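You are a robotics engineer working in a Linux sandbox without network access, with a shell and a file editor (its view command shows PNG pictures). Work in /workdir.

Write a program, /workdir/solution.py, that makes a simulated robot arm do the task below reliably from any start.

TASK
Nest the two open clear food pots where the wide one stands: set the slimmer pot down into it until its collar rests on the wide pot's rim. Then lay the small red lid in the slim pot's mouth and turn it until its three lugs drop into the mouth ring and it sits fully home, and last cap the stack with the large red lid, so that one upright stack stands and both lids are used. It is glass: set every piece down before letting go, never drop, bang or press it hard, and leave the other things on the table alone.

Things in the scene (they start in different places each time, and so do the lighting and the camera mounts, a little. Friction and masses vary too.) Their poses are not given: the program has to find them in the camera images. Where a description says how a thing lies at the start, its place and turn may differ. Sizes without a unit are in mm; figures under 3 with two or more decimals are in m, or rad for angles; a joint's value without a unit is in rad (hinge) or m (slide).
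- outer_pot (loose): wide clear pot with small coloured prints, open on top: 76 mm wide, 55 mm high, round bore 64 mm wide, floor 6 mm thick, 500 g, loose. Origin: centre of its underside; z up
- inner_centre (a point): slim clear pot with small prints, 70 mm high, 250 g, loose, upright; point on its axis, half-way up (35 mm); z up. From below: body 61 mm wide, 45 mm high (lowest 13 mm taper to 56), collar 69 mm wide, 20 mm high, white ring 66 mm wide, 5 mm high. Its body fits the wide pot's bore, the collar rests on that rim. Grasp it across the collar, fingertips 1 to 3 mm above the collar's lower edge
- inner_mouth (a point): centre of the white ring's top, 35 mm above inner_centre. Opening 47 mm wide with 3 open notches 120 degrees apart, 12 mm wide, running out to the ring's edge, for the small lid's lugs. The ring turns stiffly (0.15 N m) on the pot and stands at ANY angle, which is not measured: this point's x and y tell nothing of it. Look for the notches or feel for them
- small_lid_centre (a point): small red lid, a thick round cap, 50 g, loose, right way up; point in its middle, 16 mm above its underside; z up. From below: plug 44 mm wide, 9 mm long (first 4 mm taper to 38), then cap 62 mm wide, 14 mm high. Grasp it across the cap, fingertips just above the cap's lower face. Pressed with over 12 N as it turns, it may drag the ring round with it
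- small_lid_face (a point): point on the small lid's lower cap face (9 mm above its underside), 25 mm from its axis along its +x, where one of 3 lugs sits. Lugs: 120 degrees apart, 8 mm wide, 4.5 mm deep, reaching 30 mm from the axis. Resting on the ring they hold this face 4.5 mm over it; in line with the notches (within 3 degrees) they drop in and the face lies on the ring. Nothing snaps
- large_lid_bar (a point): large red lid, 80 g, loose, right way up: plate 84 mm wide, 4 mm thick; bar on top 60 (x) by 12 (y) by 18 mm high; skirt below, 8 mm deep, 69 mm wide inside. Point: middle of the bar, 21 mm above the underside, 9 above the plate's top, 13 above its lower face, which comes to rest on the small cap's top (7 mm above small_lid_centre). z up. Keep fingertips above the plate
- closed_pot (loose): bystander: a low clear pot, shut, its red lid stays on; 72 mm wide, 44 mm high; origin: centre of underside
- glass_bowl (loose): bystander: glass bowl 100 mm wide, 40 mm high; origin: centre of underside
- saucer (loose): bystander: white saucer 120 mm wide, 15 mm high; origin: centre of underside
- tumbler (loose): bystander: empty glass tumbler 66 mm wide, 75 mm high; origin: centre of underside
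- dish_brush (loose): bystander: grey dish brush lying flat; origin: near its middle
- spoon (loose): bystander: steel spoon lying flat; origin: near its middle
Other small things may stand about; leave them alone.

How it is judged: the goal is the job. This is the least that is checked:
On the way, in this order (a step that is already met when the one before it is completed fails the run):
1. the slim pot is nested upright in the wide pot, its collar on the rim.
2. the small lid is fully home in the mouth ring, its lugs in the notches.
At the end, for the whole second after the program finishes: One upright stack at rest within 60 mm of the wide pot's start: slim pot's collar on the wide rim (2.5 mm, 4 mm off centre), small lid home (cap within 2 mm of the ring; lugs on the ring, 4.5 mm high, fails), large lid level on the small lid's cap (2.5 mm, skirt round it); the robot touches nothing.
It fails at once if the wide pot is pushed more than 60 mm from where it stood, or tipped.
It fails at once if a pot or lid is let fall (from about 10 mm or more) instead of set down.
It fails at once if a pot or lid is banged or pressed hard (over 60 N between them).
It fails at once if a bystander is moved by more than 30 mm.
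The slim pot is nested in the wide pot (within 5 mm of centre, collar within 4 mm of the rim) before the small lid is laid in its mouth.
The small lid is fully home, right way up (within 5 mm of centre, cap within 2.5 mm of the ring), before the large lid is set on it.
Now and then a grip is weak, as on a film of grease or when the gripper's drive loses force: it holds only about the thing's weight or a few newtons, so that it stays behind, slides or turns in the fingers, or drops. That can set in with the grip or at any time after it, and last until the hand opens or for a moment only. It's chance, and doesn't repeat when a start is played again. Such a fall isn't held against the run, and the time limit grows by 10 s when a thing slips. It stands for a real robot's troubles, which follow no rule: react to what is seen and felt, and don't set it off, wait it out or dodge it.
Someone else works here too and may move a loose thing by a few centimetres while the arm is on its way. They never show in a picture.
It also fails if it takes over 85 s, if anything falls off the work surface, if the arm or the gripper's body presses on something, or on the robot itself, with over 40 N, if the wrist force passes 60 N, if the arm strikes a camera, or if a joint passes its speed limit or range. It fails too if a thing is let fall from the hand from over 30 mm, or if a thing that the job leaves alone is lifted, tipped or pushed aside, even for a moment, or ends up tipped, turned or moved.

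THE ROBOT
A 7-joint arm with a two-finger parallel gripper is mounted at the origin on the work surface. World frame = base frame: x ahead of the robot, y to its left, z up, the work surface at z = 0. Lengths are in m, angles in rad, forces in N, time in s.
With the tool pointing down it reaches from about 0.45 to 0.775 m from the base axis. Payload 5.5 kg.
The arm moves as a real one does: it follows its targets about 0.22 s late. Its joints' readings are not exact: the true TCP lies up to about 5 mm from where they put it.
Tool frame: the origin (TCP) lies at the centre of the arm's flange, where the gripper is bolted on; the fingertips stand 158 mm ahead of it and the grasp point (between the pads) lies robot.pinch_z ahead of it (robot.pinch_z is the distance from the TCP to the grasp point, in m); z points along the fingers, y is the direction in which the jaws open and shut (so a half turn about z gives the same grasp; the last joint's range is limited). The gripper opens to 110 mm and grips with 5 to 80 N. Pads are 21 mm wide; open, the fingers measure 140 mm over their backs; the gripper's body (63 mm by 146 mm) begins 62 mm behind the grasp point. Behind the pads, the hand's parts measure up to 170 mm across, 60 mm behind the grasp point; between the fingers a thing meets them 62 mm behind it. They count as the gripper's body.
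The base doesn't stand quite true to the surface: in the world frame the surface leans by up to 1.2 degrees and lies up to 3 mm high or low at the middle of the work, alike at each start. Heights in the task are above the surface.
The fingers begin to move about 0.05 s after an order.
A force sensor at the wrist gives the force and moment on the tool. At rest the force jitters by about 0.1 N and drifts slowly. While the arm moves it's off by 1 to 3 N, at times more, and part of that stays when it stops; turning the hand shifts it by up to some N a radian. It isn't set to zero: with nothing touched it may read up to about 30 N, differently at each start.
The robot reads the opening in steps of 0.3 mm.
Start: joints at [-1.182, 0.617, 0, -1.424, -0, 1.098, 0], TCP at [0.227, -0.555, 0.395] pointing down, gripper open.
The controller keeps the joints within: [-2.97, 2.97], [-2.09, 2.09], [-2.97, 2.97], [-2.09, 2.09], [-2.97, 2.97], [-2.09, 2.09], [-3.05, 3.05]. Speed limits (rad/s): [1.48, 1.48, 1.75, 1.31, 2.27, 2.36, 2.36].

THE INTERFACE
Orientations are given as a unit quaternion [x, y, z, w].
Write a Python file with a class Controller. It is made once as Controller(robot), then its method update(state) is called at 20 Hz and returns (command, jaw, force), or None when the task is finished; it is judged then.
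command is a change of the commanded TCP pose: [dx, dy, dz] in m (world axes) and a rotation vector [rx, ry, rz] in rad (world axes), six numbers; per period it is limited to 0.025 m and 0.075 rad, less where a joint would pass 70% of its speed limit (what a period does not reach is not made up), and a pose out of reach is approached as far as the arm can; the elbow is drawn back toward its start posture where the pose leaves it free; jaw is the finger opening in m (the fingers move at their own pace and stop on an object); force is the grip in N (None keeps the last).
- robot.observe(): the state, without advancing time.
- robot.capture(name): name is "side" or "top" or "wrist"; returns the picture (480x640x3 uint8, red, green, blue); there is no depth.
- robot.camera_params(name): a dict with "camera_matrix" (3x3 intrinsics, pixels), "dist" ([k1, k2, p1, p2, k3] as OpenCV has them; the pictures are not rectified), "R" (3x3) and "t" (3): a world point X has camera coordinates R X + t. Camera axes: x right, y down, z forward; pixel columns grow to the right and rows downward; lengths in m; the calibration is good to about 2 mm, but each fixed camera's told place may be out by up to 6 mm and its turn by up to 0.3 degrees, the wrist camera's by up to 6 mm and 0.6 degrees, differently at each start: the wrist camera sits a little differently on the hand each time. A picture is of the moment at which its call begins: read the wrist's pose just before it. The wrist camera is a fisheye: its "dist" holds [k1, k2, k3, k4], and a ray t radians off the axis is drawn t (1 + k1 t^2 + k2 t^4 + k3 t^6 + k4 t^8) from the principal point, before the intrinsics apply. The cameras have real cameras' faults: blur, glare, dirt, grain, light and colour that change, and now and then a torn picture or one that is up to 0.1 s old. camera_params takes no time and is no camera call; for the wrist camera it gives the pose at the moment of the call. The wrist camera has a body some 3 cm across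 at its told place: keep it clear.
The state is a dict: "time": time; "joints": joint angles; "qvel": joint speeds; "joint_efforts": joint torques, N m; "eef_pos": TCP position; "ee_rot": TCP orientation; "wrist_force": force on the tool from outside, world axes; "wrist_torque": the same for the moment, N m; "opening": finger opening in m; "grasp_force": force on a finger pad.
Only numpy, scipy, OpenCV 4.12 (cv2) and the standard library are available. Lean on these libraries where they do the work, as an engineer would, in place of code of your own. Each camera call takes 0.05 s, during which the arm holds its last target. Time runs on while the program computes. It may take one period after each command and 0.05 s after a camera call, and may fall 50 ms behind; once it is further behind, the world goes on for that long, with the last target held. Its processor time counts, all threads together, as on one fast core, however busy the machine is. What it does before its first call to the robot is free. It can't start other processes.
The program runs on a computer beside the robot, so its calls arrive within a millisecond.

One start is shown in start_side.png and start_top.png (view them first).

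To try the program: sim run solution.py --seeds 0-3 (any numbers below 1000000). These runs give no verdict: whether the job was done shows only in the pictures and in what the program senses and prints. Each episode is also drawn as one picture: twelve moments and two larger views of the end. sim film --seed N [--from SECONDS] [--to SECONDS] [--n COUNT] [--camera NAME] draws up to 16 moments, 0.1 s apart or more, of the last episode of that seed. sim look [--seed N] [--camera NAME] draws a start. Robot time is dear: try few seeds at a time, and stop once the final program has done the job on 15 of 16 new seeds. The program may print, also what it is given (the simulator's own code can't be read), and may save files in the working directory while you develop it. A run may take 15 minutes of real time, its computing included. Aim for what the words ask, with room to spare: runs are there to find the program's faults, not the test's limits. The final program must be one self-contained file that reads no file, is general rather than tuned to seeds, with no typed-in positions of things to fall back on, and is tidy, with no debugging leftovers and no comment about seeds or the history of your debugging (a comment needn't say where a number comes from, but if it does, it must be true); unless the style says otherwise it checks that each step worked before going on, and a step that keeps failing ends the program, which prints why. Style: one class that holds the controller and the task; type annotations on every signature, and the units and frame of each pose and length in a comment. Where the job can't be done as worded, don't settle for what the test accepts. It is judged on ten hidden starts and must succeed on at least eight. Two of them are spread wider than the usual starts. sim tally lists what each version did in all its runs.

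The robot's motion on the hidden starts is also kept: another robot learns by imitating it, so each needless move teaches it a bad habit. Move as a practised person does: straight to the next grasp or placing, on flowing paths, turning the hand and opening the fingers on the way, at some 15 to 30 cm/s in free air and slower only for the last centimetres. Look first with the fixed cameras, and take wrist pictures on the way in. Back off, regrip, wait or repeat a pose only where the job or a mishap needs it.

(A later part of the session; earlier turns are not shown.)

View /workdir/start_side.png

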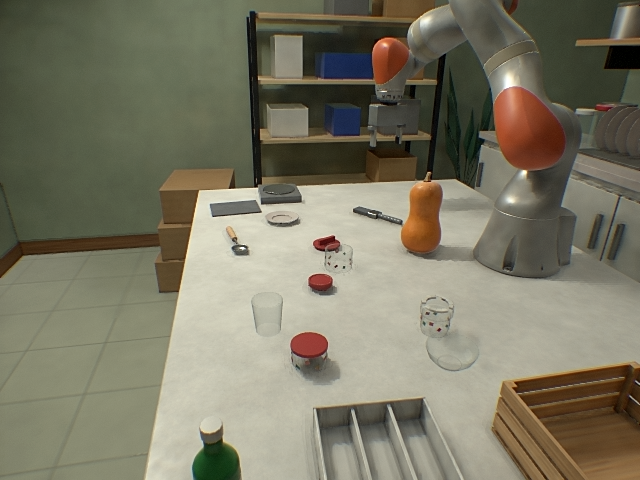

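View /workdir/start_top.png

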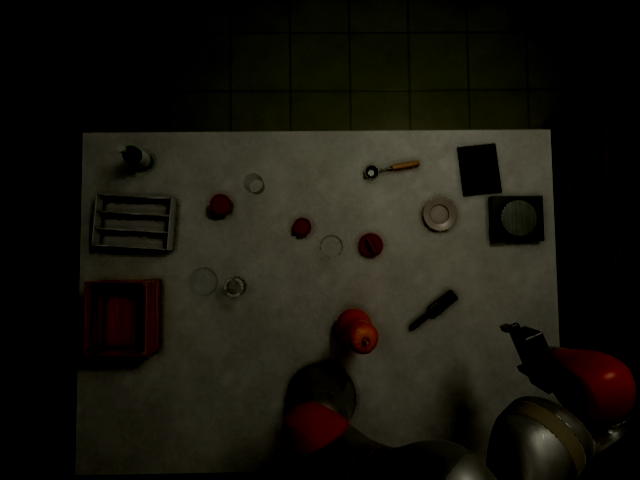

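```bash
cd /workdir; cat > solution.py <<'E'
"""Nest the slim pot in the wide pot, turn the small lid home in its mouth, cap it with the large lid.

The fixed cameras find the pieces roughly. The wrist camera, calibrated against the hand's own
outline, follows them on the way in: the pots by their prints, the lids by their red outlines.
Every piece is set down by touch, and the small lid's notches are found by feel.

Lengths are in m, angles in rad, forces in N and times in s. The frames are:
  world  the robot's base frame; used only where the program talks to the robot.
  table  origin on the work surface under the base, z along the surface's normal, x ahead.
  hand   origin midway between the fingertips, z up the fingers, x toward the wrist camera,
         y along the jaws' travel. Its turn about the table's z is the hand's yaw.
  piece  origin at the centre of a piece's underside, z up its axis.
"""
from __future__ import annotations

from collections import deque
from itertools import product
from types import SimpleNamespace
from typing import Any, Callable, Generator

import cv2
import numpy as np
from scipy.ndimage import map_coordinates
from scipy.optimize import least_squares
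from scipy.spatial.transform import Rotation

Array = np.ndarray
Camera = SimpleNamespace  # K, dist, fisheye; R (frame -> camera axes) and centre (m) in one frame
Piece = SimpleNamespace  # see Controller._new_piece
Steps = Generator[None, None, Any]  # yields once per control period

# The cell. The surface is z = a x + b y + c in the world frame (m), as measured on this robot.
SURFACE = (-0.0033, -0.0167, 0.005)
TIP = 0.158  # m from the TCP to the fingertips
TOOL_TO_HAND = np.diag([-1.0, 1.0, -1.0])
SHOULDER, UPPER_ARM, FOREARM, WRIST = 0.36, 0.42, 0.40, 0.126  # m, link lengths
PERIOD = 0.05  # s
JOINT_STEP = 0.63 * PERIOD * np.array([1.48, 1.48, 1.31, 2.36, 2.36])  # rad, joints 1 2 4 6 7

# The hand as the wrist camera sees it, hand frame (m); y is counted outward from a pad's face.
PAD_X, PAD_Y, PAD_Z = 0.01014, 0.0032, 0.026
FINGER_X, FINGER_Y = 0.01077, 0.01424
BODY_X, BODY_Z = 0.0246, 0.0774

# Each pot has 11 prints evenly spaced round its wall: their colours, and for each pot the
# radius and the heights (m, piece frame), as measured in wrist pictures.
RED, GREEN, YELLOW = 0, 1, 2
PRINT_COLOURS = np.array([RED, GREEN, RED, YELLOW] * 3)[:11]
PRINTS = {
    "slim": (0.0308, (0.0210, 0.0273, 0.0210, 0.0233, 0.0338, 0.0239, 0.0230, 0.0191, 0.0294, 0.0264, 0.0323)),
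    "wide": (0.0384, (0.0193, 0.0165, 0.0203, 0.0170, 0.0138, 0.0250, 0.0283, 0.0135, 0.0212, 0.0118, 0.0218)),
}
# The red disc of each lid: radius, lower and upper height (m, piece frame).
DISCS = {"small": (0.031, 0.009, 0.023), "large": (0.042, 0.008, 0.012), "closed": (0.037, 0.036, 0.044)}
# Radius and height of each piece (m).
SIZES = {"wide": (0.038, 0.055), "slim": (0.0345, 0.070), "small": (0.031, 0.023),
         "large": (0.042, 0.030), "closed": (0.037, 0.044)}
# How each piece is held and placed. width, opening: across the jaws (m). tips: height of the
# fingertips, piece frame (m). entry, seat: height of its underside above the wide pot's underside
# where it first reaches into the stack and where it is home (m). grip: N.
MOVES = {
    "slim": SimpleNamespace(width=0.069, opening=0.085, tips=0.0485, entry=0.055, seat=0.010, grip=20.0),
    "small": SimpleNamespace(width=0.062, opening=0.076, tips=0.0125, entry=0.080, seat=0.071, grip=15.0),
    "large": SimpleNamespace(width=0.012, opening=0.036, tips=0.0170, entry=0.094, seat=0.086, grip=15.0),
}
LABELS = {"wide": "wide pot", "slim": "slim pot", "small": "small lid", "large": "large lid"}
LUG_DEPTH = 0.0045  # m

# The part of the surface that the fixed cameras search, table frame (m).
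GRID_ORIGIN, GRID_STEP, GRID_SHAPE = np.array([0.25, -0.55]), 0.0025, (260, 440)

SPEED, ACCELERATION = 0.28, 0.7  # m/s and m/s^2 in free air
TURN_SPEED, TURN_ACCELERATION = 0.95, 3.0  # rad/s and rad/s^2
TOUCH_SPEED = 0.005  # m/s at which a piece meets its seat
PRESS = 6.0  # N on the small lid while it is turned
ATTEMPTS = 5


class Controller:
    """Runs the task as a generator that advances by one step in each control period."""

    def __init__(self, robot: Any) -> None:
        self.robot = robot
        normal = np.array([-SURFACE[0], -SURFACE[1], 1.0])
        self.table_R = Rotation.align_vectors([normal], [[0.0, 0.0, 1.0]])[0].as_matrix()  # table -> world
        self.table_origin = np.array([0.0, 0.0, SURFACE[2]])  # m, world frame
        self.pieces = {name: self._new_piece(name) for name in SIZES}
        self.job = self._task()
        self.eye: Camera | None = None  # the wrist camera, hand frame
        self.clutter = np.zeros(GRID_SHAPE, np.float32)  # 0 to 1 on the search grid

        # What was last sensed: the hand's pose (m, rad, table frame), its speed, the jaws.
        self.time = 0.0
        self.pos, self.R, self.yaw = np.zeros(3), np.eye(3), 0.0
        self.velocity = np.zeros(3)  # m/s, table frame
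        self.opening = 0.0
        self.lift_forces: deque[float] = deque(maxlen=8)  # N up the table's z, not zeroed

        # Where the hand is being led: x, y, z (m) and yaw (rad) in the table frame, and their rates.
        self.ref, self.ref_rate = np.zeros(4), np.zeros(4)
        self.sent: tuple[Array, Rotation] | None = None  # commanded TCP pose (m), world frame
        self.jaw, self.grip = 0.11, 20.0
        self.dt = PERIOD

        self.held: str | None = None
        self.offset = np.zeros(3)  # m, the held piece's origin in the hand frame
        self.offsets: deque[Array] = deque(maxlen=3)  # its latest sightings
        self.lean = 0.0  # rad, the held piece's tilt about the jaws' axis
        self.top = np.zeros(2)  # m, the stack's top piece from the wide pot's axis, table frame
        self.watch: str | None = None  # the piece that the wrist camera follows
        self.look_every, self.look_in = 2, 2  # in periods
        self.trouble = ""

    @staticmethod
    def _new_piece(name: str) -> Piece:
        """pos (m) and yaw (rad): table frame. prints: m, piece frame. slack: m of doubt in its height."""
        prints = colours = None
        if name in PRINTS:
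            radius, heights = PRINTS[name]
            angles = np.arange(11) * 2 * np.pi / 11
            prints, colours = np.c_[radius * np.cos(angles), radius * np.sin(angles), heights], PRINT_COLOURS
        return Piece(name=name, pos=np.zeros(3), yaw=0.0, prints=prints, colours=colours,
                     slack=0.005, sightings=deque(maxlen=5))

    # ------------------------------------------------------------------ the control period

    def update(self, state: dict) -> tuple[Array, float, float] | None:
        self._sense(state)
        if self.sent is None:
            self.sent = (np.array(state["eef_pos"]), Rotation.from_quat(state["ee_rot"]))
            self.ref = np.r_[self.pos, self.yaw]
        looked = self.watch is not None and self.look_in <= 0
        if looked:
            self._look()
            self.look_in = self.look_every
        self.look_in -= 1
        # A picture holds the last target for one more period: share that time between two steps.
        self.dt = PERIOD * (1 + 0.5 * looked + 0.5 * (self.watch is not None and self.look_in <= 0))
        try:
            next(self.job)
        except StopIteration:
            return None
        return self._command(), self.jaw, self.grip

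    def _sense(self, state: dict) -> None:
        tool = Rotation.from_quat(state["ee_rot"]).as_matrix()
        pos = self.table_R.T @ (state["eef_pos"] + TIP * tool[:, 2] - self.table_origin)
        if state["time"] > self.time and self.sent is not None:
            self.velocity = (pos - self.pos) / (state["time"] - self.time)
        self.time, self.pos, self.opening = state["time"], pos, state["opening"]
        self.R = self.table_R.T @ tool @ TOOL_TO_HAND
        self.yaw = self.ref[3] + self._wrap(np.arctan2(self.R[1, 0], self.R[0, 0]) - self.ref[3])
        self.lift_forces.append(float(self.table_R[:, 2] @ state["wrist_force"]))

    def _command(self) -> Array:
        """The step to the reference (m, rad, world axes), kept so short that the arm takes all of it."""
        tool = Rotation.from_matrix(self.table_R @ self._turn(self.ref[3]) @ TOOL_TO_HAND)
        tcp = self.table_origin + self.table_R @ (self.ref[:3] + [0.0, 0.0, TIP])
        sent_tcp, sent_tool = self.sent
        move, turn = tcp - sent_tcp, (tool * sent_tool.inv()).as_rotvec()
        joints = self._joints(tcp, turn[2]) - self._joints(sent_tcp, 0.0)
        excess = max(1.0, np.linalg.norm(move) / 0.0245, np.linalg.norm(turn) / 0.074,
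                     np.max(np.abs(joints) / JOINT_STEP))
        move, turn = move / excess, turn / excess
        self.sent = (sent_tcp + move, Rotation.from_rotvec(turn) * sent_tool)
        return np.r_[move, turn]

    @staticmethod
    def _joints(tcp: Array, yaw: float) -> Array:
        """Joints 1, 2, 4, 6 and 7 (rad) with the tool pointing down at tcp (m, world frame)."""
        out, up = np.hypot(tcp[0], tcp[1]), tcp[2] + WRIST - SHOULDER
        elbow = np.arccos(np.clip((out**2 + up**2 - UPPER_ARM**2 - FOREARM**2) / (2 * UPPER_ARM * FOREARM), -1, 1))
        shoulder = np.arctan2(out, up) - np.arctan2(FOREARM * np.sin(elbow), UPPER_ARM + FOREARM * np.cos(elbow))
        base = np.arctan2(tcp[1], tcp[0])
        return np.array([base, shoulder, -elbow, np.pi - shoulder - elbow, base - yaw])

    # ------------------------------------------------------------------ the task

    def _task(self) -> Steps:
        if not (self._calibrate_eye() and self._survey(list(SIZES))):
            print(f"Stopping: {self.trouble}.")
            return
        for name in MOVES:
            for _ in range(ATTEMPTS):
                if (yield from self._pick(name)) and (yield from self._place(name)):
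                    break
                print(f"{self.time:.1f} s, {LABELS[name]}: {self.trouble}.")
            else:
                print(f"Stopping: the {LABELS[name]} is not in place after {ATTEMPTS} attempts.")
                yield from self._withdraw()
                return
        yield from self._withdraw()
        print(f"The stack is complete after {self.time:.1f} s.")

    def _fail(self, why: str) -> bool:
        self.trouble = why
        return False

    def _pick(self, name: str) -> Steps:
        """Reach for a piece and close the jaws on it. Returns whether it is in the hand."""
        piece, move = self.pieces[name], MOVES[name]
        yaw = self._grasp_yaw(name)
        tips = self._grasp_height(name)

        def aim() -> Array:
            turned = self._nearest_yaw(piece.yaw, piece.pos) if name == "large" else yaw
            return np.r_[piece.pos[:2], piece.pos[2] + tips, turned]

        self.jaw = max(move.opening, min(self.jaw, self.opening))
        arrived = yield from self._travel(name, aim, SIZES[name][1] - tips + 0.006, 0.115, move.opening, 0.0)
        if not arrived:
            yield from self._search(name)
            return False
        self.watch = None
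        self.jaw, self.grip = 0.0, move.grip
        openings = deque(maxlen=3)
        while len(openings) < 3 or np.ptp(openings) > 0.0005 or self.opening > move.opening - 0.003:
            yield from self._steer(aim())
            openings.append(self.opening)
            if len(openings) == 3 and self.time > piece.sightings[-1].time + 3.0:
                break
        if abs(self.opening - move.width) > 0.004:
            yield from self._open(name)
            return self._fail(f"the jaws closed to {1000 * openings[-1]:.0f} mm")
        self.held, self.lean = name, 0.0
        self.offset = self.R.T @ (piece.pos - self.pos) * [1.0, 0.0, 1.0]
        self.offsets.extend([self.offset] * 3)
        return True

    def _place(self, name: str) -> Steps:
        """Carry the held piece to the stack, seat it and let go. Returns whether it is home."""
        wide, move = self.pieces["wide"], MOVES[name]
        yaw = self._carry_yaw()

        def aim() -> Array:
            entry = wide.pos + np.r_[self.top, move.entry + 0.002]
            return np.r_[entry - self._turn(yaw) @ self.offset, yaw]

        cruise = max(0.09, move.entry + 0.02) - self.offset[2]
        if not (yield from self._travel("wide", aim, 0.005, cruise, 0.0, 0.025)):
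            yield from self._put_back(name)
            return False
        self.watch = None
        seat = wide.pos[2] + move.seat - self.offset[2]  # m, the fingertips' height with the piece home
        first = seat + (LUG_DEPTH if name == "small" else 0.0)
        zero = yield from self._lower(first, seat - 0.0025)
        print("DBG touch", name, (self.pos[2] - seat) * 1e3, self.offset * 1e3, self.lean, wide.pos)
        if self.pos[2] > first + 0.003:
            yield from self._put_back(name)
            return self._fail("it caught on the rim")
        if name == "small" and self.pos[2] > seat + LUG_DEPTH / 2:
            yield from self._turn_home(zero)
            print("DBG turned", (self.pos[2] - seat) * 1e3)
        yield from self._open(name)
        return self._check_seated(name)

    def _check_seated(self, name: str) -> bool:
        """Judge the pictures taken on letting go, and make a seated piece part of the stack."""
        piece, wide = self.pieces[name], self.pieces["wide"]
        if not piece.sightings:
            return self._fail("it is not seen on the stack")
        error = piece.pos - wide.pos - [0.0, 0.0, MOVES[name].seat]
        print("DBG seated", name, error * 1e3, len(piece.sightings))
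        if abs(error[2]) > 0.0028 or np.linalg.norm(error[:2] - self.top) > 0.005:
            return self._fail(f"it lies {np.round(1000 * error, 1)} mm from its seat")
        self.top = error[:2]
        wide.slack = 0.0007
        return True

    def _turn_home(self, zero: float) -> Steps:
        """Turn the small lid under a light press until its lugs drop. zero: N read with nothing touched."""
        axis = self.ref[:2] + (self._turn(self.ref[3]) @ self.offset)[:2]  # m, table frame
        way = -np.sign(self._wrap(self.ref[3] - np.arctan2(axis[1], axis[0]))) or 1.0
        start, resting = self.ref[3], self.pos[2]

        def lead(yaw: float, z: float) -> None:
            self.ref = np.r_[axis - (self._turn(yaw) @ self.offset)[:2], z, yaw]

        rate, pressed = 0.0, deque(maxlen=4)
        while abs(self.ref[3] - start) < 2.6:
            force = self.lift_forces[-1] - zero
            if len(pressed) == 4 and max(pressed) > 0.6 * PRESS and force < 0.35 * max(pressed):
                print("DBG drop at", self.time, self.yaw - start, force, list(pressed))
                lead(self.yaw + 0.04 * way, self.ref[2])
                here = self.pos[2]
                yield from self._lower(here, here - LUG_DEPTH - 0.0015)
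                if self.pos[2] < here - 0.6 * LUG_DEPTH:
                    return True
                rate = 0.0
                pressed.clear()
                continue
            pressed.append(force)
            if rate or force > 0.6 * PRESS:
                rate = min(rate + 2.0 * self.dt, 0.55)
            lead(self.ref[3] + way * rate * self.dt, self.ref[2] + np.clip(force - PRESS, -6, 15) * 1.2e-4 * self.dt)
            if self.ref[2] < resting - LUG_DEPTH:
                return True
            yield
        return False

    def _lower(self, expected: float, limit: float) -> Steps:
        """Lower the hand until it feels a contact, expected at one height, or reaches the limit.

        Both are heights of the fingertips (m, table frame). Returns the force reading (N) of the free hand.
        """
        goal = np.r_[self.ref[:2], limit, self.ref[3]]
        while True:
            zero = float(np.median(list(self.lift_forces)[:-2]))
            if self.lift_forces[-1] - zero > (2.2 if abs(self.velocity[2]) < 0.012 else 5.0):
                self.ref[2], self.ref_rate[2] = self.pos[2], 0.0
                yield
                return zero
            if self.pos[2] < limit + 0.0003:
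                return zero
            yield from self._steer(goal, np.clip(4.0 * (self.ref[2] - expected - 0.001), TOUCH_SPEED, 0.07))

    def _open(self, name: str) -> Steps:
        """Let go of a piece, and take a fresh look at it between the opening fingers."""
        piece = self.pieces[name]
        if self.held:
            piece.pos = self.pos + self.R @ self.offset
        piece.sightings.clear()
        self.held, self.jaw = None, MOVES[name].opening
        self.ref_rate[:] = 0.0
        start = self.time
        while self.time < start + 1.0 and (self.opening < self.jaw - 0.003 or len(piece.sightings) < 2):
            if self.opening > MOVES[name].width + 0.002:
                self.watch, self.look_every = name, 1
            yield

    def _put_back(self, name: str) -> Steps:
        yield from self._open(name)

    def _search(self, name: str) -> Steps:
        yield

    def _withdraw(self) -> Steps:
        """Lift the open hand clear of the stack."""
        self.watch = None
        goal = np.r_[self.ref[:2], max(self.ref[2], 0.15), self.ref[3]]
        while self.pos[2] < goal[2] - 0.004:
            yield from self._steer(goal)

    # ------------------------------------------------------------------ choosing grasps

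    def _grasp_yaw(self, name: str) -> float:
        """The yaw (rad, table frame) that keeps the fingers clear of a round piece's neighbours with little turning."""
        piece, move = self.pieces[name], MOVES[name]
        bearing = np.arctan2(piece.pos[1], piece.pos[0])
        yaws = bearing + np.linspace(-1.7, 1.7, 69)
        cost = 0.3 * np.abs(yaws - np.clip(self.ref[3], bearing - 0.5, bearing + 0.5))
        across = np.c_[-np.sin(yaws), np.cos(yaws)]
        for side in (across, -across):
            backs = piece.pos[:2] + side * (move.opening / 2 + FINGER_Y)
            cells = (backs + 0.01 * side - GRID_ORIGIN) / GRID_STEP
            cost += 0.6 * map_coordinates(self.clutter, cells.T, order=1)
            for other in self.pieces.values():
                radius, height = SIZES[other.name]
                if other is not piece and other.pos[2] + height > piece.pos[2] + move.tips - 0.01:
                    gap = np.linalg.norm(backs - other.pos[:2], axis=1) - radius - FINGER_X
                    cost += np.clip(1 - gap / 0.025, 0, None) ** 2 * 3
        return float(yaws[np.argmin(cost)])

    def _grasp_height(self, name: str) -> float:
        """Height of the fingertips on a piece (m, piece frame); higher where the stack is under the gripper's body."""
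        near = np.linalg.norm(self.pieces[name].pos[:2] - self.pieces["wide"].pos[:2]) < 0.125
        return MOVES[name].tips + (0.005 if name == "large" and near else 0.0)

    def _nearest_yaw(self, yaw: float, place: Array) -> float:
        """yaw or its half turn (rad, table frame), whichever the wrist reaches sooner at place (m, table frame)."""
        bearing = np.arctan2(place[1], place[0])
        middle = np.clip(self.ref[3], bearing - 0.9, bearing + 0.9)
        return float(middle + self._wrap(2 * (yaw - middle)) / 2)

    def _carry_yaw(self) -> float:
        """The yaw (rad, table frame) at the stack: the present one, if it leaves the wrist room."""
        wide = self.pieces["wide"].pos
        bearing = np.arctan2(wide[1], wide[0])
        return float(np.clip(self.ref[3], bearing - 2.0, bearing + 2.0))

    # ------------------------------------------------------------------ motion

    def _travel(self, target: str, aim: Callable[[], Array], gate: float, cruise: float,
                jaw: float, end_speed: float) -> Steps:
        """Arch over the other things to aim() (x, y, z in m, yaw in rad, table frame), watching the target.

        The fingertips cross at the height cruise (m, table frame) and stay gate (m) above the aim until
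        the target is confirmed beneath them. jaw (m) is set on the way; end_speed is in m/s.
        Returns whether the hand arrived.
        """
        piece = self.pieces[target]
        piece.sightings.clear()
        self.watch = target
        leave = min(self.ref[2] + 0.03, cruise - 0.005)
        inside, waiting_since = False, self.time
        while True:
            goal = aim()
            away = np.linalg.norm(goal[:2] - self.pos[:2]) + 0.03 * abs(goal[3] - self.yaw)
            self.look_every = 4 if away > 0.15 else 2
            if self.held and not self._grip_is_sound():
                return False
            if inside:
                inside = away < 0.005
            else:
                inside = away < (0.0015 if self.held else 0.003) and self._is_confirmed(piece)
            if away > 0.005 or inside:
                waiting_since = self.time
            elif self.time > waiting_since + 1.5:
                return self._fail(f"the {LABELS[target]} is not seen where it was")

            if inside:
                left = self.ref[2] - goal[2]
                if (left < 0.001) if end_speed else (self.pos[2] - goal[2] < 0.0015):
                    return True
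                down = min(0.15, end_speed + 6.0 * max(left, 0.0) + 0.01)
                yield from self._steer(goal - [0, 0, 0.01 if end_speed else 0.0, 0], down)
                continue
            arch = np.sqrt(1 - (1 - np.clip((away - 0.002) / 0.06, 0, 1)) ** 2)
            floor = goal[2] + gate + max(cruise - goal[2] - gate, 0.0) * arch
            glide = min(self.ref[2], floor + 0.35 * max(away - 0.06, 0.0))
            if self.ref[2] >= leave or away < 0.005:
                leave, self.jaw = -np.inf, jaw
            free = away < 0.005 or self.ref[2] >= max(floor - 0.002 - 0.035 * arch, leave)
            yield from self._steer(np.r_[goal[:2], max(floor, glide), goal[3]], 0.18, free)

    def _steer(self, goal: Array, down: float = 0.1, free: bool = True) -> Steps:
        """One period of smooth motion toward goal (x, y, z in m, yaw in rad, table frame).

        The path curves round the robot's base. down is the greatest sinking speed (m/s). Unless free, only z moves.
        """
        def approach(distance: float, top: float, brake: float) -> float:
            return np.sign(distance) * min(top, np.sqrt(1.3 * brake * abs(distance)), 0.6 * abs(distance) / self.dt)

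        reach, goal_reach = np.linalg.norm(self.ref[:2]), np.linalg.norm(goal[:2])
        outward = self.ref[:2] / reach
        swing = self._wrap(np.arctan2(goal[1], goal[0]) - np.arctan2(outward[1], outward[0]))
        way = (goal_reach - reach) * outward + swing * reach * np.array([-outward[1], outward[0]])
        length = np.linalg.norm(way) + 1e-9
        radial_top = np.interp(reach, (0.45, 0.6, 0.7, 0.78), (0.24, 0.19, 0.14, 0.08))
        top = min(SPEED, radial_top * length / (abs(goal_reach - reach) + 1e-9))
        wanted = np.zeros(4)
        wanted[2] = max(approach(goal[2] - self.ref[2], 0.22, ACCELERATION), -down)
        if free:
            wanted[:2] = way / length * approach(length, top, ACCELERATION)
            turn = goal[3] - self.ref[3]
            pace = np.clip(1.4 * abs(turn) * top / (length + 0.03), 0.3, TURN_SPEED)
            wanted[3] = approach(turn, pace, TURN_ACCELERATION)
        change = wanted - self.ref_rate
        change[:2] /= max(1.0, np.linalg.norm(change[:2]) / (ACCELERATION * self.dt))
        limits = np.array([ACCELERATION, TURN_ACCELERATION]) * self.dt
        change[2:] = np.clip(change[2:], -limits, limits)
        self.ref_rate += change
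        self.ref = self.ref + self.ref_rate * self.dt
        yield

    def _grip_is_sound(self) -> bool:
        move = MOVES[self.held]
        if self.opening < move.width - 0.005:
            return self._fail("it slipped out of the fingers")
        return True

    def _is_confirmed(self, piece: Piece) -> bool:
        """Whether the two latest sightings are fresh and agree with the piece's estimated place."""
        latest = list(piece.sightings)[-2:]
        return (len(latest) == 2 and self.time - latest[-1].time < 0.7
                and all(np.linalg.norm(seen.pos[:2] - piece.pos[:2]) < 0.002 for seen in latest))

    # ------------------------------------------------------------------ geometry and cameras

    @staticmethod
    def _wrap(angle: Any) -> Any:
        return (angle + np.pi) % (2 * np.pi) - np.pi

    @staticmethod
    def _turn(yaw: float) -> Array:
        return cv2.Rodrigues(np.array([0.0, 0.0, yaw]))[0]

    def _told_camera(self, name: str) -> Camera:
        """A camera as the robot tells it, in the table frame."""
        told = self.robot.camera_params(name)
        centre = self.table_R.T @ (-told["R"].T @ told["t"] - self.table_origin)
        return Camera(K=told["camera_matrix"], dist=np.asarray(told["dist"], float), fisheye=name == "wrist",
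                      R=told["R"] @ self.table_R, centre=centre)

    @staticmethod
    def _moved(camera: Camera, R: Array, origin: Array) -> Camera:
        """The camera in a parent frame, in which its present frame has the axes R and the origin (m)."""
        return Camera(**{**vars(camera), "R": camera.R @ R.T, "centre": origin + R @ camera.centre})

    @staticmethod
    def _project(camera: Camera, points: Array) -> Array:
        """Pixels of points (m, the camera's frame of reference); a fixed camera's are those of its rectified picture."""
        local = (points - camera.centre) @ camera.R.T
        flat = local[..., :2] / local[..., 2:]
        if camera.fisheye:
            return cv2.fisheye.distortPoints(flat.reshape(-1, 1, 2), camera.K, camera.dist).reshape(flat.shape)
        return flat * np.diag(camera.K)[:2] + camera.K[:2, 2]

    @staticmethod
    def _rays(camera: Camera, pixels: Array) -> Array:
        """Unit rays through the wrist camera's pixels, in its frame of reference."""
        flat = cv2.fisheye.undistortPoints(pixels.reshape(-1, 1, 2).astype(float), camera.K, camera.dist)
        rays = np.c_[flat.reshape(-1, 2), np.ones(len(pixels))] @ camera.R
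        return rays / np.linalg.norm(rays, axis=1, keepdims=True)

    @staticmethod
    def _sample(image: Array, pixels: Array) -> Array:
        return map_coordinates(image, [pixels[..., 1], pixels[..., 0]], order=1, mode="nearest")

    # ------------------------------------------------------------------ the wrist camera's mount

    def _calibrate_eye(self) -> bool:
        """Find where the wrist camera really sits by fitting the edges of the open hand in its picture."""
        told = self._moved(self._told_camera("wrist"), self.R.T, -self.R.T @ self.pos)
        points, along, inward = self._hand_edges()
        spread = np.array([0.003] * 3 + [0.0045] * 3)  # m and rad

        def mounted(error: Array) -> Camera:
            return Camera(**{**vars(told), "R": cv2.Rodrigues(error[3:])[0] @ told.R, "centre": told.centre + error[:3]})

        pixels = self._project(told, points)
        normals = (self._project(told, points + 1e-4 * along) - pixels)[:, ::-1] * [-1, 1]
        normals *= -np.sign(np.sum((self._project(told, points + 1e-4 * inward) - pixels) * normals, 1))[:, None]
        normals /= np.linalg.norm(normals, axis=1, keepdims=True)
        on_body = points[:, 2] == BODY_Z
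        sideways = np.arange(-0.009, 0.0091, 0.00075)
        shifts = np.array(list(product(sideways, sideways, sideways[::2])))
        slopes = np.stack([self._project(told, points - 1e-3 * axis) - pixels for axis in np.eye(3)], -1) / 1e-3
        spots = np.rint(pixels[~on_body] + np.einsum("pij,sj->spi", slopes[~on_body], shifts, optimize=True)).astype(int)

        for _ in range(ATTEMPTS):
            grey = cv2.cvtColor(cv2.medianBlur(self.robot.capture("wrist"), 3), cv2.COLOR_RGB2GRAY)
            grey = cv2.GaussianBlur(grey.astype(np.float32), (0, 0), 0.7)
            soft = cv2.GaussianBlur(np.log(grey + 10), (0, 0), 1.5)
            rise = sum(cv2.Sobel(soft, -1, 1 - k, k)[spots[..., 1], spots[..., 0]] * normals[~on_body, k] for k in (0, 1))
            error = np.r_[shifts[np.argmax(np.clip(rise, -0.3, 0.5).sum(1))], np.zeros(3)]
            for reach in (np.where(on_body, 16.0, 4.0), np.where(on_body, 8.0, 3.0), 2.0):
                edges, weights = self._edges_near(grey, self._project(mounted(error), points), normals, reach)

                def misfit(error: Array) -> Array:
                    gaps = np.sum((self._project(mounted(error), points) - edges) * normals, 1)
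                    return np.r_[gaps * weights / 0.5, error / spread]

                fit = least_squares(misfit, error, x_scale=spread, loss="soft_l1", max_nfev=12)
                error = fit.x
            self.eye = mounted(error)
            if np.mean((np.abs(fit.fun[:-6]) < 1.2) & (weights > 0.3)) > 0.55:
                return True
        return self._fail("the wrist camera does not show the hand's outline")

    @staticmethod
    def _hand_edges() -> tuple[Array, Array, Array]:
        """Points on the fully open hand's edges (m, hand frame), the edges' directions and their dark sides."""
        edges = [((BODY_X, -0.02, BODY_Z), (BODY_X, 0.02, BODY_Z), (-1, 0, 0), 20)]
        for side in (1, -1):
            face, root, back = side * 0.055, side * (0.055 + PAD_Y), side * (0.055 + FINGER_Y)
            edges += [((PAD_X, face, 0), (-PAD_X, face, 0), (0, 0, 1), 12),
                      ((-PAD_X, face, 0), (-PAD_X, face, PAD_Z), (1, 0, 0), 12),
                      ((PAD_X, root, 0), (PAD_X, root, PAD_Z), (0, -side, 0), 10),
                      ((PAD_X, root, PAD_Z), (-PAD_X, root, PAD_Z), (0, 0, -1), 10),
                      ((FINGER_X, back, 0.002), (FINGER_X, back, 0.048), (0, -side, 0), 16),
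                      ((FINGER_X, root, 0.0002), (FINGER_X, back, 0.0002), (0, 0, 1), 6)]
        rows = [(np.add(a, share * np.subtract(b, a)), np.subtract(b, a) / np.linalg.norm(np.subtract(b, a)), dark)
                for a, b, dark, count in edges for share in np.linspace(0.15, 0.85, count)]
        return tuple(np.array(column, float) for column in zip(*rows))

    def _edges_near(self, grey: Array, pixels: Array, normals: Array, reach: Any) -> tuple[Array, Array]:
        """The strongest dark-to-light edge within reach (pixels) along each normal, and its weight (0 to 1)."""
        steps = np.arange(-np.max(reach), np.max(reach) + 0.01, 0.25)
        line = pixels[:, None] + steps[:, None] * normals[:, None]
        rise = self._sample(grey, line + 0.7 * normals[:, None]) - self._sample(grey, line - 0.7 * normals[:, None])
        rise *= np.abs(steps) <= np.reshape(reach, (-1, 1))
        peak = rise.max(1)
        share = np.clip(rise - 0.6 * peak[:, None], 0, None) * (np.abs(steps - steps[rise.argmax(1), None]) < 2)
        return pixels + normals * (share @ steps / (share.sum(1) + 1e-9))[:, None], np.clip(peak / 5, 0, 1)

    # ------------------------------------------------------------------ the fixed cameras

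    def _survey(self, names: list[str]) -> bool:
        """Find the named pieces, standing on the surface, in the side and top pictures."""
        side, top = self._told_camera("side"), self._told_camera("top")
        views = []
        for camera, name, count in ((side, "side", 3), (top, "top", 1)):
            picture = sum(self.robot.capture(name).astype(np.float32) for _ in range(count)) / count
            views.append(cv2.undistort(picture, camera.K, camera.dist))
        side_view, top_view = views
        top_grey = cv2.GaussianBlur(np.log(top_view.mean(2) + 8), (0, 0), 0.8)
        edges = np.hypot(cv2.Sobel(top_grey, -1, 1, 0), cv2.Sobel(top_grey, -1, 0, 1))
        edges = self._on_grid(edges, top, 0.04)
        busy = np.clip(edges / (np.median(edges) + 0.01) / 2 - 1, 0, 1)
        self.clutter = cv2.GaussianBlur(busy, (0, 0), 0.008 / GRID_STEP)

        spots = self._spot_maps(side_view)
        reds = [self._redness(side_view), self._redness(top_view)]
        options = {}
        for name in SIZES:
            if name in PRINTS:
                ring = np.zeros((41, 41), np.float32)
                cv2.circle(ring, (20, 20), round((SIZES[name][0] - 0.003) / GRID_STEP), 1.0, 3)
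                from_side = self._print_score(name, spots, side)
                from_top = 0.25 * cv2.filter2D(busy, -1, ring / ring.sum())
            else:
                from_side, from_top = self._disc_score(name, reds[0], side), self._disc_score(name, reds[1], top)
            options[name] = self._peaks(from_side, from_top)
        best, best_score = None, -np.inf
        for choice in product(*options.values()):
            places = np.array(choice)
            gaps = np.linalg.norm(places[:, None, :2] - places[:, :2], axis=2)[np.triu_indices(len(places), 1)]
            score = places[:, 2].sum() - np.sum(gaps < 0.055)
            if score > best_score:
                best, best_score = dict(zip(options, places)), score
        print("DBG survey", {k: (v.round(3), np.round([o[2] for o in options[k]], 2)) for k, v in best.items()})
        for name in names:
            if name in LABELS and best[name][2] < 0.25:
                return self._fail(f"the fixed cameras do not show the {LABELS[name]}")
            self.pieces[name].pos = np.r_[best[name][:2], 0.0]
        if "large" in names:
            self.pieces["large"].yaw = self._bar_yaw(top_view[..., 0], top, self.pieces["large"].pos)
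        return True

    @staticmethod
    def _on_grid(image: Array, camera: Camera, height: float) -> Array:
        """A fixed camera's rectified picture laid on the search grid at a height (m, table frame)."""
        cell_to_table = np.array([[0, GRID_STEP, GRID_ORIGIN[0]], [GRID_STEP, 0, GRID_ORIGIN[1]], [0, 0, height]])
        homography = camera.K @ camera.R @ (cell_to_table - np.outer(camera.centre, [0, 0, 1]))
        return cv2.warpPerspective(image, homography, GRID_SHAPE[::-1], flags=cv2.INTER_LINEAR | cv2.WARP_INVERSE_MAP)

    @staticmethod
    def _peaks(from_side: Array, from_top: Array) -> list[Array]:
        """The best three places as x, y (m, table frame) and score, allowing for the cameras' disagreement."""
        near = np.ones((13, 9), np.uint8)
        score = np.maximum(from_side + cv2.dilate(from_top, near.T), 0.0) + 0.3 * from_top
        peaks = []
        for _ in range(3):
            _, value, _, cell = cv2.minMaxLoc(score)
            peaks.append(np.r_[GRID_ORIGIN + GRID_STEP * np.array(cell[::-1]), value])
            cv2.circle(score, cell, round(0.055 / GRID_STEP), -1.0, -1)
        return peaks

    @staticmethod
    def _spot_maps(picture: Array) -> list[Array]:
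        """For each print colour, how much each pixel looks like a small spot of it (0 to 1)."""
        red, green, blue = cv2.split(cv2.GaussianBlur(np.log(picture + 12), (0, 0), 1.0))
        maps = []
        for dark in (green - 0.4 * red, red - 0.4 * green, blue - 0.4 * red):
            xx, yy, xy = (cv2.Sobel(dark, -1, *order) for order in ((2, 0), (0, 2), (1, 1)))
            maps.append(np.clip(((xx + yy) / 2 - cv2.magnitude((xx - yy) / 2, xy)) / 0.07, 0, 1))
        return maps

    def _print_score(self, name: str, spots: list[Array], camera: Camera) -> Array:
        """The share of a pot's prints found with the pot on each grid cell, at its best turn."""
        prints, pad = self._new_piece(name).prints, 16
        layers = [np.pad(self._on_grid(spots[colour], camera, z), pad) for colour, z in zip(PRINT_COLOURS, prints[:, 2])]
        best = np.zeros(GRID_SHAPE, np.float32)
        for yaw in np.linspace(0, 2 * np.pi, 66, endpoint=False):
            total = np.zeros(GRID_SHAPE, np.float32)
            for layer, (i, j, _) in zip(layers, np.rint(prints @ self._turn(yaw).T / GRID_STEP).astype(int) + pad):
                total += layer[i:i + GRID_SHAPE[0], j:j + GRID_SHAPE[1]]
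            np.maximum(best, total, out=best)
        return best / len(prints)

    @staticmethod
    def _redness(picture: Array) -> Array:
        """How much each pixel of a fixed camera's picture has the lids' red (0 to 1)."""
        white = np.median(picture[160:360:4, 180:460:4].reshape(-1, 3), 0) + 3
        red, green, blue = cv2.split((picture + 3) / (white / white.mean()))
        return np.clip((red - green - 2 * np.maximum(green - blue, 0)) / (red + 0.25 * white.mean()) / 0.3, 0, 1)

    def _disc_score(self, name: str, redness: Array, camera: Camera) -> Array:
        """How well a lid on each grid cell has red just inside its outline and none just outside (0 to 1)."""
        radius, low, high = DISCS[name]
        core = cv2.blur(self._on_grid(redness, camera, (low + high) / 2), (13, 13))
        cells = np.argwhere(core > 0.55)[:6000]
        centres = np.c_[GRID_ORIGIN + GRID_STEP * cells, np.zeros(len(cells))]
        angles = np.linspace(0, 2 * np.pi, 24, endpoint=False)
        outward = np.c_[np.cos(angles), np.sin(angles), np.zeros(24)]
        rim = centres[:, None] + radius * outward
        rim[..., 2] = np.where((camera.centre - centres) @ outward.T > 0, low, high)
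        pixels = self._project(camera, rim)
        normals = (np.roll(pixels, 1, 1) - np.roll(pixels, -1, 1))[..., ::-1] * [-1, 1]
        normals /= np.linalg.norm(normals, axis=2, keepdims=True)
        normals *= np.sign(np.sum(normals * (pixels - pixels.mean(1, keepdims=True)), 2, keepdims=True))
        score = np.zeros(GRID_SHAPE, np.float32)
        score[tuple(cells.T)] = np.mean(self._sample(redness, pixels - 0.8 * normals)
                                        - self._sample(redness, pixels + 1.6 * normals), 1)
        return score

    def _bar_yaw(self, red: Array, camera: Camera, pos: Array) -> float:
        """The direction (rad, table frame) of the longest straight edges on the large lid at pos (m, table frame)."""
        across = np.arange(-32, 33) * 0.001
        patch = pos + np.stack([*np.meshgrid(across, across), np.full((65, 65), 0.024)], -1)
        patch = np.log(self._sample(red, self._project(camera, patch)) + 10).astype(np.float32)
        angles, scores = np.arange(0.0, 180.0, 2.0), []
        for angle in angles:
            turned = cv2.warpAffine(patch, cv2.getRotationMatrix2D((32, 32), angle, 1.0), (65, 65))
            scores.append(np.sum(np.diff(turned[14:51, 8:57].mean(1)) ** 2))
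        weights = np.clip(np.array(scores) - 0.8 * max(scores), 0, None)
        return float(np.angle(weights @ np.exp(2j * np.radians(angles))) / 2)

    # ------------------------------------------------------------------ the wrist camera

    def _look(self) -> None:
        """Take a wrist picture and update the watched piece and the held one."""
        picture = cv2.medianBlur(self.robot.capture("wrist"), 3)
        camera = self._moved(self.eye, self.R, self.pos)
        redness, yellowness = self._chroma(picture)
        hidden = self._hand_mask()
        names = {self.watch, self.held}
        blobs = self._print_blobs(redness, yellowness, hidden) if names & set(PRINTS) else None
        outlines = self._red_outlines(redness, hidden) if names & set(DISCS) else None

        if self.held:
            piece = self.pieces[self.held]
            pose = np.r_[self.offset, piece.yaw - self.held_yaw, self.lean]
            doubt = np.array([0.003, 0.001, 0.004, 0.2, 0.03])
            if self.held in PRINTS:
                fit = self._fit_prints(piece, self.eye, blobs, pose, doubt, 0.008)
            else:
                fit = self._fit_disc(self.held, self.eye, outlines, pose, doubt, 0.015)
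            if fit is not None:
                self.offsets.append(fit.pose[:3])
                self.offset, self.lean = np.median(self.offsets, 0), (self.lean + fit.pose[4]) / 2
                if self.held in PRINTS:
                    blobs = np.delete(blobs, fit.used, 0)
            self.dbg_held = fit

        piece = self.pieces[self.watch]
        pose = np.r_[piece.pos, piece.yaw, 0.0]
        doubt = np.array([0.05, 0.05, piece.slack, 1.0, 1e-4])
        if self.watch in PRINTS:
            fit = self._fit_prints(piece, camera, blobs, pose, doubt, 0.075)
        else:
            fit = self._fit_disc(self.watch, camera, outlines, pose, doubt, 0.075)
            if fit is not None and self.watch == "large":
                fit.pose[3] = self._bar_yaw(picture[..., 0].astype(np.float32), camera, fit.pose[:3])
        self.dbg_fit = fit
        if fit is not None:
            self._note_sighting(piece, fit.pose, np.linalg.norm(fit.pose[:3] - camera.centre))

    def _note_sighting(self, piece: Piece, pose: Array, distance: float) -> None:
        """Merge a sighting (m, rad, table frame) from a distance (m); medians pass over late or torn pictures."""
        speed = np.linalg.norm(self.velocity)
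        if np.linalg.norm(pose[:2] - piece.pos[:2]) > 0.008 + 0.1 * speed:
            piece.sightings.clear()
        doubt = 0.004 * distance**2 / 0.2 + 0.01 * speed
        piece.sightings.append(SimpleNamespace(time=self.time, pos=pose[:3], weight=1 / doubt))
        places = np.array([seen.pos for seen in piece.sightings])
        weights = np.array([seen.weight for seen in piece.sightings])
        middle = np.quantile(places, 0.5, axis=0, weights=weights, method="inverted_cdf")
        weights = weights[:, None] ** 2 * (np.abs(places - middle) < 0.0012)
        piece.pos, piece.yaw = np.sum(weights * places, 0) / weights.sum(0), pose[3]

    @staticmethod
    def _chroma(picture: Array) -> tuple[Array, Array]:
        """Red-minus-green and yellow-minus-blue of each pixel, relative to the surface around it."""
        coarse = cv2.resize(picture, (80, 60), interpolation=cv2.INTER_AREA)
        white = np.median(coarse[:42].reshape(-1, 3), 0) + 1
        red, green, blue = cv2.split(cv2.transform(picture.astype(np.float32), np.diag(1 / white)))
        light = (red + green + blue) / 3 + 0.28
        maps = [(red - green) / light, ((red + green) / 2 - blue) / light]
        for k, chroma in enumerate(maps):
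            cast = cv2.resize(chroma, (40, 30), interpolation=cv2.INTER_AREA)
            cast = cv2.medianBlur(np.where(np.abs(cast) < 0.07, cast, 0).astype(np.float32), 5)
            maps[k] = chroma - cv2.resize(cast, (640, 480))
        return maps[0], maps[1]

    def _hand_mask(self) -> Array:
        """Where the fingers, the gripper's body or the picture's border hide the scene."""
        mask = np.ones((480, 640), np.uint8)
        mask[3:-3, 3:-3] = 0
        for side in (1, -1):
            face = self.opening / 2 - 0.001
            box = product((-0.012, 0.012), (side * face, side * (face + FINGER_Y + 0.002)), (-0.001, 0.04, BODY_Z))
            corners = np.rint(self._project(self.eye, np.array(list(box)))).astype(np.int32)
            cv2.fillConvexPoly(mask, cv2.convexHull(corners), 1)
        edge = self._project(self.eye, np.linspace((BODY_X + 0.001, -0.08, BODY_Z), (BODY_X + 0.001, 0.08, BODY_Z), 17))
        cv2.fillPoly(mask, [np.rint(np.r_[edge, [[edge[-1, 0], 600], [edge[0, 0], 600]]]).astype(np.int32)], 1)
        return mask

    @staticmethod
    def _print_blobs(redness: Array, yellowness: Array, hidden: Array) -> Array:
        """Small coloured patches as rows of column, row (pixels) and colour."""
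        strength = cv2.magnitude(redness, 0.8 * yellowness)
        threshold = max(0.055, 4.5 * float(np.median(strength[:340:4, ::4])))
        count, labels, boxes, _ = cv2.connectedComponentsWithStats(((strength > threshold) & (hidden == 0)).astype(np.uint8))
        blobs = []
        for k in np.argsort(-boxes[:, 4])[:90]:
            x, y, w, h, area = boxes[k]
            if 7 <= area <= 700:
                window = np.s_[y:y + h, x:x + w]
                patch = strength[window] * (labels[window] == k)
                weight = np.clip(patch / patch.max() - 0.3, 0, 0.3)
                red, yellow = np.sum(weight * redness[window]), np.sum(weight * yellowness[window])
                moments = cv2.moments(weight)
                if patch.max() > 1.3 * threshold and yellow > -0.7 * abs(red):
                    colour = YELLOW if yellow > 1.05 * abs(red) else RED if red > 0 else GREEN
                    blobs.append((x + moments["m10"] / moments["m00"], y + moments["m01"] / moments["m00"], colour))
        return np.array(blobs).reshape(-1, 3)

    @staticmethod
    def _red_outlines(redness: Array, hidden: Array) -> list[Array]:
        """The pixels on the free outline of each large red patch."""
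        red = ((redness > 0.17) & (hidden == 0)).astype(np.uint8)
        red = cv2.morphologyEx(red, cv2.MORPH_OPEN, np.ones((3, 3), np.uint8))
        blocked = cv2.dilate(hidden, np.ones((5, 5), np.uint8))
        outlines = [line[:, 0] for line in cv2.findContours(red, cv2.RETR_EXTERNAL, cv2.CHAIN_APPROX_NONE)[0]]
        outlines = [line[blocked[line[:, 1], line[:, 0]] == 0] for line in outlines]
        return [line[::2] for line in outlines if len(line) > 60]

    def _axes(self, pose: Array) -> Array:
        """A piece's axes from its pose: x, y, z (m), yaw and lean about the frame's y (rad)."""
        return cv2.Rodrigues(np.array([0.0, pose[4], 0.0]))[0] @ self._turn(pose[3])

    def _fit_prints(self, piece: Piece, camera: Camera, blobs: Array, prior: Array, doubt: Array,
                    radius: float) -> SimpleNamespace | None:
        """A pot's pose from its prints, within radius (m) of the prior, and the blobs that it explains.

        Poses and their doubt are as in _axes, in the camera's frame of reference.
        """
        if len(blobs) < 3:
            return None
        rays = self._rays(camera, blobs[:, :2])
        alike = piece.colours[:, None] == blobs[:, 2]

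        def bearings(pose: Array) -> Array:
            lines = piece.prints @ self._axes(pose).T + pose[:3] - camera.centre
            return lines / np.linalg.norm(lines, axis=1, keepdims=True)

        def refine(pose: Array) -> SimpleNamespace | None:
            for reach in (7.0, 3.5, 2.0):
                gaps = np.linalg.norm(bearings(pose)[:, None] - rays, axis=2) * camera.K[0, 0] + 1e3 * ~alike
                seen = np.flatnonzero((gaps.min(1) < reach) & (gaps.argmin(0)[gaps.argmin(1)] == np.arange(len(gaps))))
                used = gaps.argmin(1)[seen]
                if len(seen) < 3:
                    return None
                if reach > 2.0:
                    def misfit(pose: Array) -> Array:
                        off = (bearings(pose)[seen] - rays[used]).ravel() * camera.K[0, 0] / 0.6
                        return np.r_[off, self._gaussian((pose - prior) / doubt)]

                    pose = least_squares(misfit, pose, x_scale=np.minimum(doubt, 0.01), loss="soft_l1", max_nfev=8).x
            return SimpleNamespace(pose=pose, used=used)

        kept = refine(prior)
        if kept is not None and len(kept.used) >= 7:
            return kept
        # Every pairing of a blob with a print of its colour votes for a centre at each turn of the pot.
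        prints, seen = np.nonzero(alike)
        spots = camera.centre + rays[seen] * ((prior[2] + piece.prints[prints, 2] - camera.centre[2]) / rays[seen, 2])[:, None]
        near = np.linalg.norm(spots[:, :2] - prior[:2], axis=1) < radius + 0.04
        if near.sum() < 5:
            return kept
        yaws = np.linspace(0, 2 * np.pi, 72, endpoint=False)
        votes = (spots[near, :2] @ [1, 1j] - np.exp(1j * yaws)[:, None] * (piece.prints[prints[near], :2] @ [1, 1j]))
        votes = votes[:, :130].astype(np.complex64)
        support = np.clip(1 - (np.abs(votes[:, :, None] - votes[:, None]) / 0.004) ** 2, 0, None).sum(2)
        support *= np.abs(votes - complex(*prior[:2])) < radius
        found = []
        for _ in range(3):
            turn, vote = np.unravel_index(np.argmax(support), support.shape)
            support[np.abs(self._wrap(yaws - yaws[turn])) < 0.3] = 0
            start = np.r_[votes[turn, vote].real, votes[turn, vote].imag, prior[2], prior[3] + self._wrap(yaws[turn] - prior[3]), prior[4]]
            prior = np.r_[prior[:3], start[3], prior[4]]
            found.append(refine(start))
        best = max(filter(None, found), key=lambda fit: len(fit.used), default=None)
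        if best is not None and len(best.used) >= max(6, len(kept.used) + 1 if kept else 0):
            return best
        return kept if kept is not None and len(kept.used) >= 4 else None

    @staticmethod
    def _gaussian(score: Array) -> Array:
        """A residual that costs score squared under the soft_l1 loss, so that a prior stays quadratic."""
        return score * np.sqrt(1 + score**2 / 4)

    def _fit_disc(self, name: str, camera: Camera, outlines: list[Array], prior: Array, doubt: Array,
                  radius: float) -> SimpleNamespace | None:
        """A lid's pose from its outline, within radius (m) of the prior; poses as in _fit_prints."""
        if not outlines:
            return None
        size, low, high = DISCS[name]
        rays = self._rays(camera, np.vstack(outlines))
        spots = (camera.centre + rays * ((prior[2] + (low + high) / 2 - camera.centre[2]) / rays[:, 2])[:, None])[:, :2]
        near = np.linalg.norm(spots - prior[:2], axis=1) < radius + size + 0.01
        rays, spots = rays[near], spots[near]
        if len(rays) < 30:
            return None
        # Each outline point votes for the centres one radius from it.
        cell = 0.002
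        half = round((radius + size + 0.012) / cell)
        votes = np.zeros((2 * half + 1,) * 2, np.float32)
        votes[tuple(np.rint((spots - prior[:2]) / cell).astype(int).T + half)] = 1
        span = np.hypot(*np.mgrid[-25:26, -25:26]) * cell
        votes = cv2.filter2D(votes, -1, np.exp(-((span - size - 0.001) / 0.002) ** 2), borderType=cv2.BORDER_CONSTANT)
        votes *= np.hypot(*np.mgrid[-half:half + 1, -half:half + 1]) * cell < radius
        pose = prior.copy()
        pose[:2] += (np.array(np.unravel_index(np.argmax(votes), votes.shape)) - half) * cell

        def offsets(pose: Array, rays: Array) -> Array:
            """Where each ray passes nearest to the axis within the disc's thickness (m, piece frame)."""
            axes = self._axes(pose)
            eye, lines = (camera.centre - pose[:3]) @ axes, rays @ axes
            steps = np.clip(-(lines[:, :2] @ eye[:2]) / (np.sum(lines[:, :2] ** 2, 1) + 1e-12),
                            (high - eye[2]) / lines[:, 2], (low - eye[2]) / lines[:, 2])
            return eye[:2] + steps[:, None] * lines[:, :2]

        for reach in (0.005, 0.002, 0.001):
            passes = offsets(pose, rays)
            on_rim = np.abs(np.linalg.norm(passes, axis=1) - size) < reach
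            if on_rim.sum() < 30:
                return None
            if reach > 0.001:
                def misfit(pose: Array) -> Array:
                    off = (np.linalg.norm(offsets(pose, rays[on_rim]), axis=1) - size) / 0.0004
                    return np.r_[off, self._gaussian((pose - prior) / doubt)]

                pose = least_squares(misfit, pose, x_scale=np.minimum(doubt, 0.01), loss="soft_l1", max_nfev=8).x
        sectors = np.unique(np.floor(np.arctan2(*passes[on_rim].T) * 18 / np.pi))
        if len(sectors) < 17 or abs(pose[2] - prior[2]) > 0.02:
            return None
        return SimpleNamespace(pose=pose, used=sectors)
E
python3 - <<'E'
s=open('/workdir/solution.py').read()
s=s.replace("        self.held, self.lean = name, 0.0\n","        self.held, self.lean, self.held_yaw = name, 0.0, self.yaw\n")
s=s.replace("        self.lean = 0.0  # rad","        self.held_yaw = 0.0  # rad, the hand's yaw when it closed\n        self.lean = 0.0  # rad")
open('/workdir/solution.py','w').write(s)
E
cat > dev/off.py <<'E'
import sys,pickle,time,numpy as np,cv2
sys.path.insert(0,'/workdir'); import solution as S
np.set_printoptions(precision=3,suppress=True,linewidth=220)
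class Fake:
    def __init__(s,d): s.d=d; s.n={}
    def camera_params(s,n): return s.d[n][0]
    def capture(s,n): k=s.n[n]=s.n.get(n,-1)+1; I=s.d[n][1]; return I[k%len(I)]
if __name__=='__main__':
  out=[];o2=[]
  for sd in range(22):
    d=pickle.load(open(f'data/s_{sd}.pkl','rb')); c=S.Controller(Fake(d)); c._sense(d['st'])
    t=time.process_time(); a=c._calibrate_eye(); t1=time.process_time(); b=c._survey(list(S.SIZES)); t2=time.process_time()
    print(sd,a,b,c.robot.n,c.eye.centre*1e3,round(t1-t,3),round(t2-t1,3))
    v=d['top'][1][0]; v=np.clip(v*(150/np.median(v[160:360,180:460]+1.)),0,255).astype(np.uint8); v=cv2.resize(v,None,fx=2,fy=2); cam=c._told_camera('top')
    for n,p in c.pieces.items():
        u=c._project(cam,p.pos+[0,0,S.SIZES[n][1]])*2+.5; cv2.putText(v,n,(int(u[0]),int(u[1])-25),0,.5,(0,0,255)); cv2.circle(v,(int(u[0]),int(u[1])),2,(0,255,255),-1)
        if n=='large':
            w=c._project(cam,p.pos+[.06*np.cos(p.yaw),.06*np.sin(p.yaw),.03])*2; cv2.line(v,(int(u[0]),int(u[1])),(int(w[0]),int(w[1])),(0,255,0))
    out.append(v[320:640,400:880])
  cv2.imwrite('pics/a.png',np.vstack([np.hstack(out[i*4:i*4+4]) for i in range(5)])[...,::-1])
E
OPENCV_FOR_THREADS_NUM=1 OMP_NUM_THREADS=1 python3 dev/off.py | sed 's/array//g'
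```

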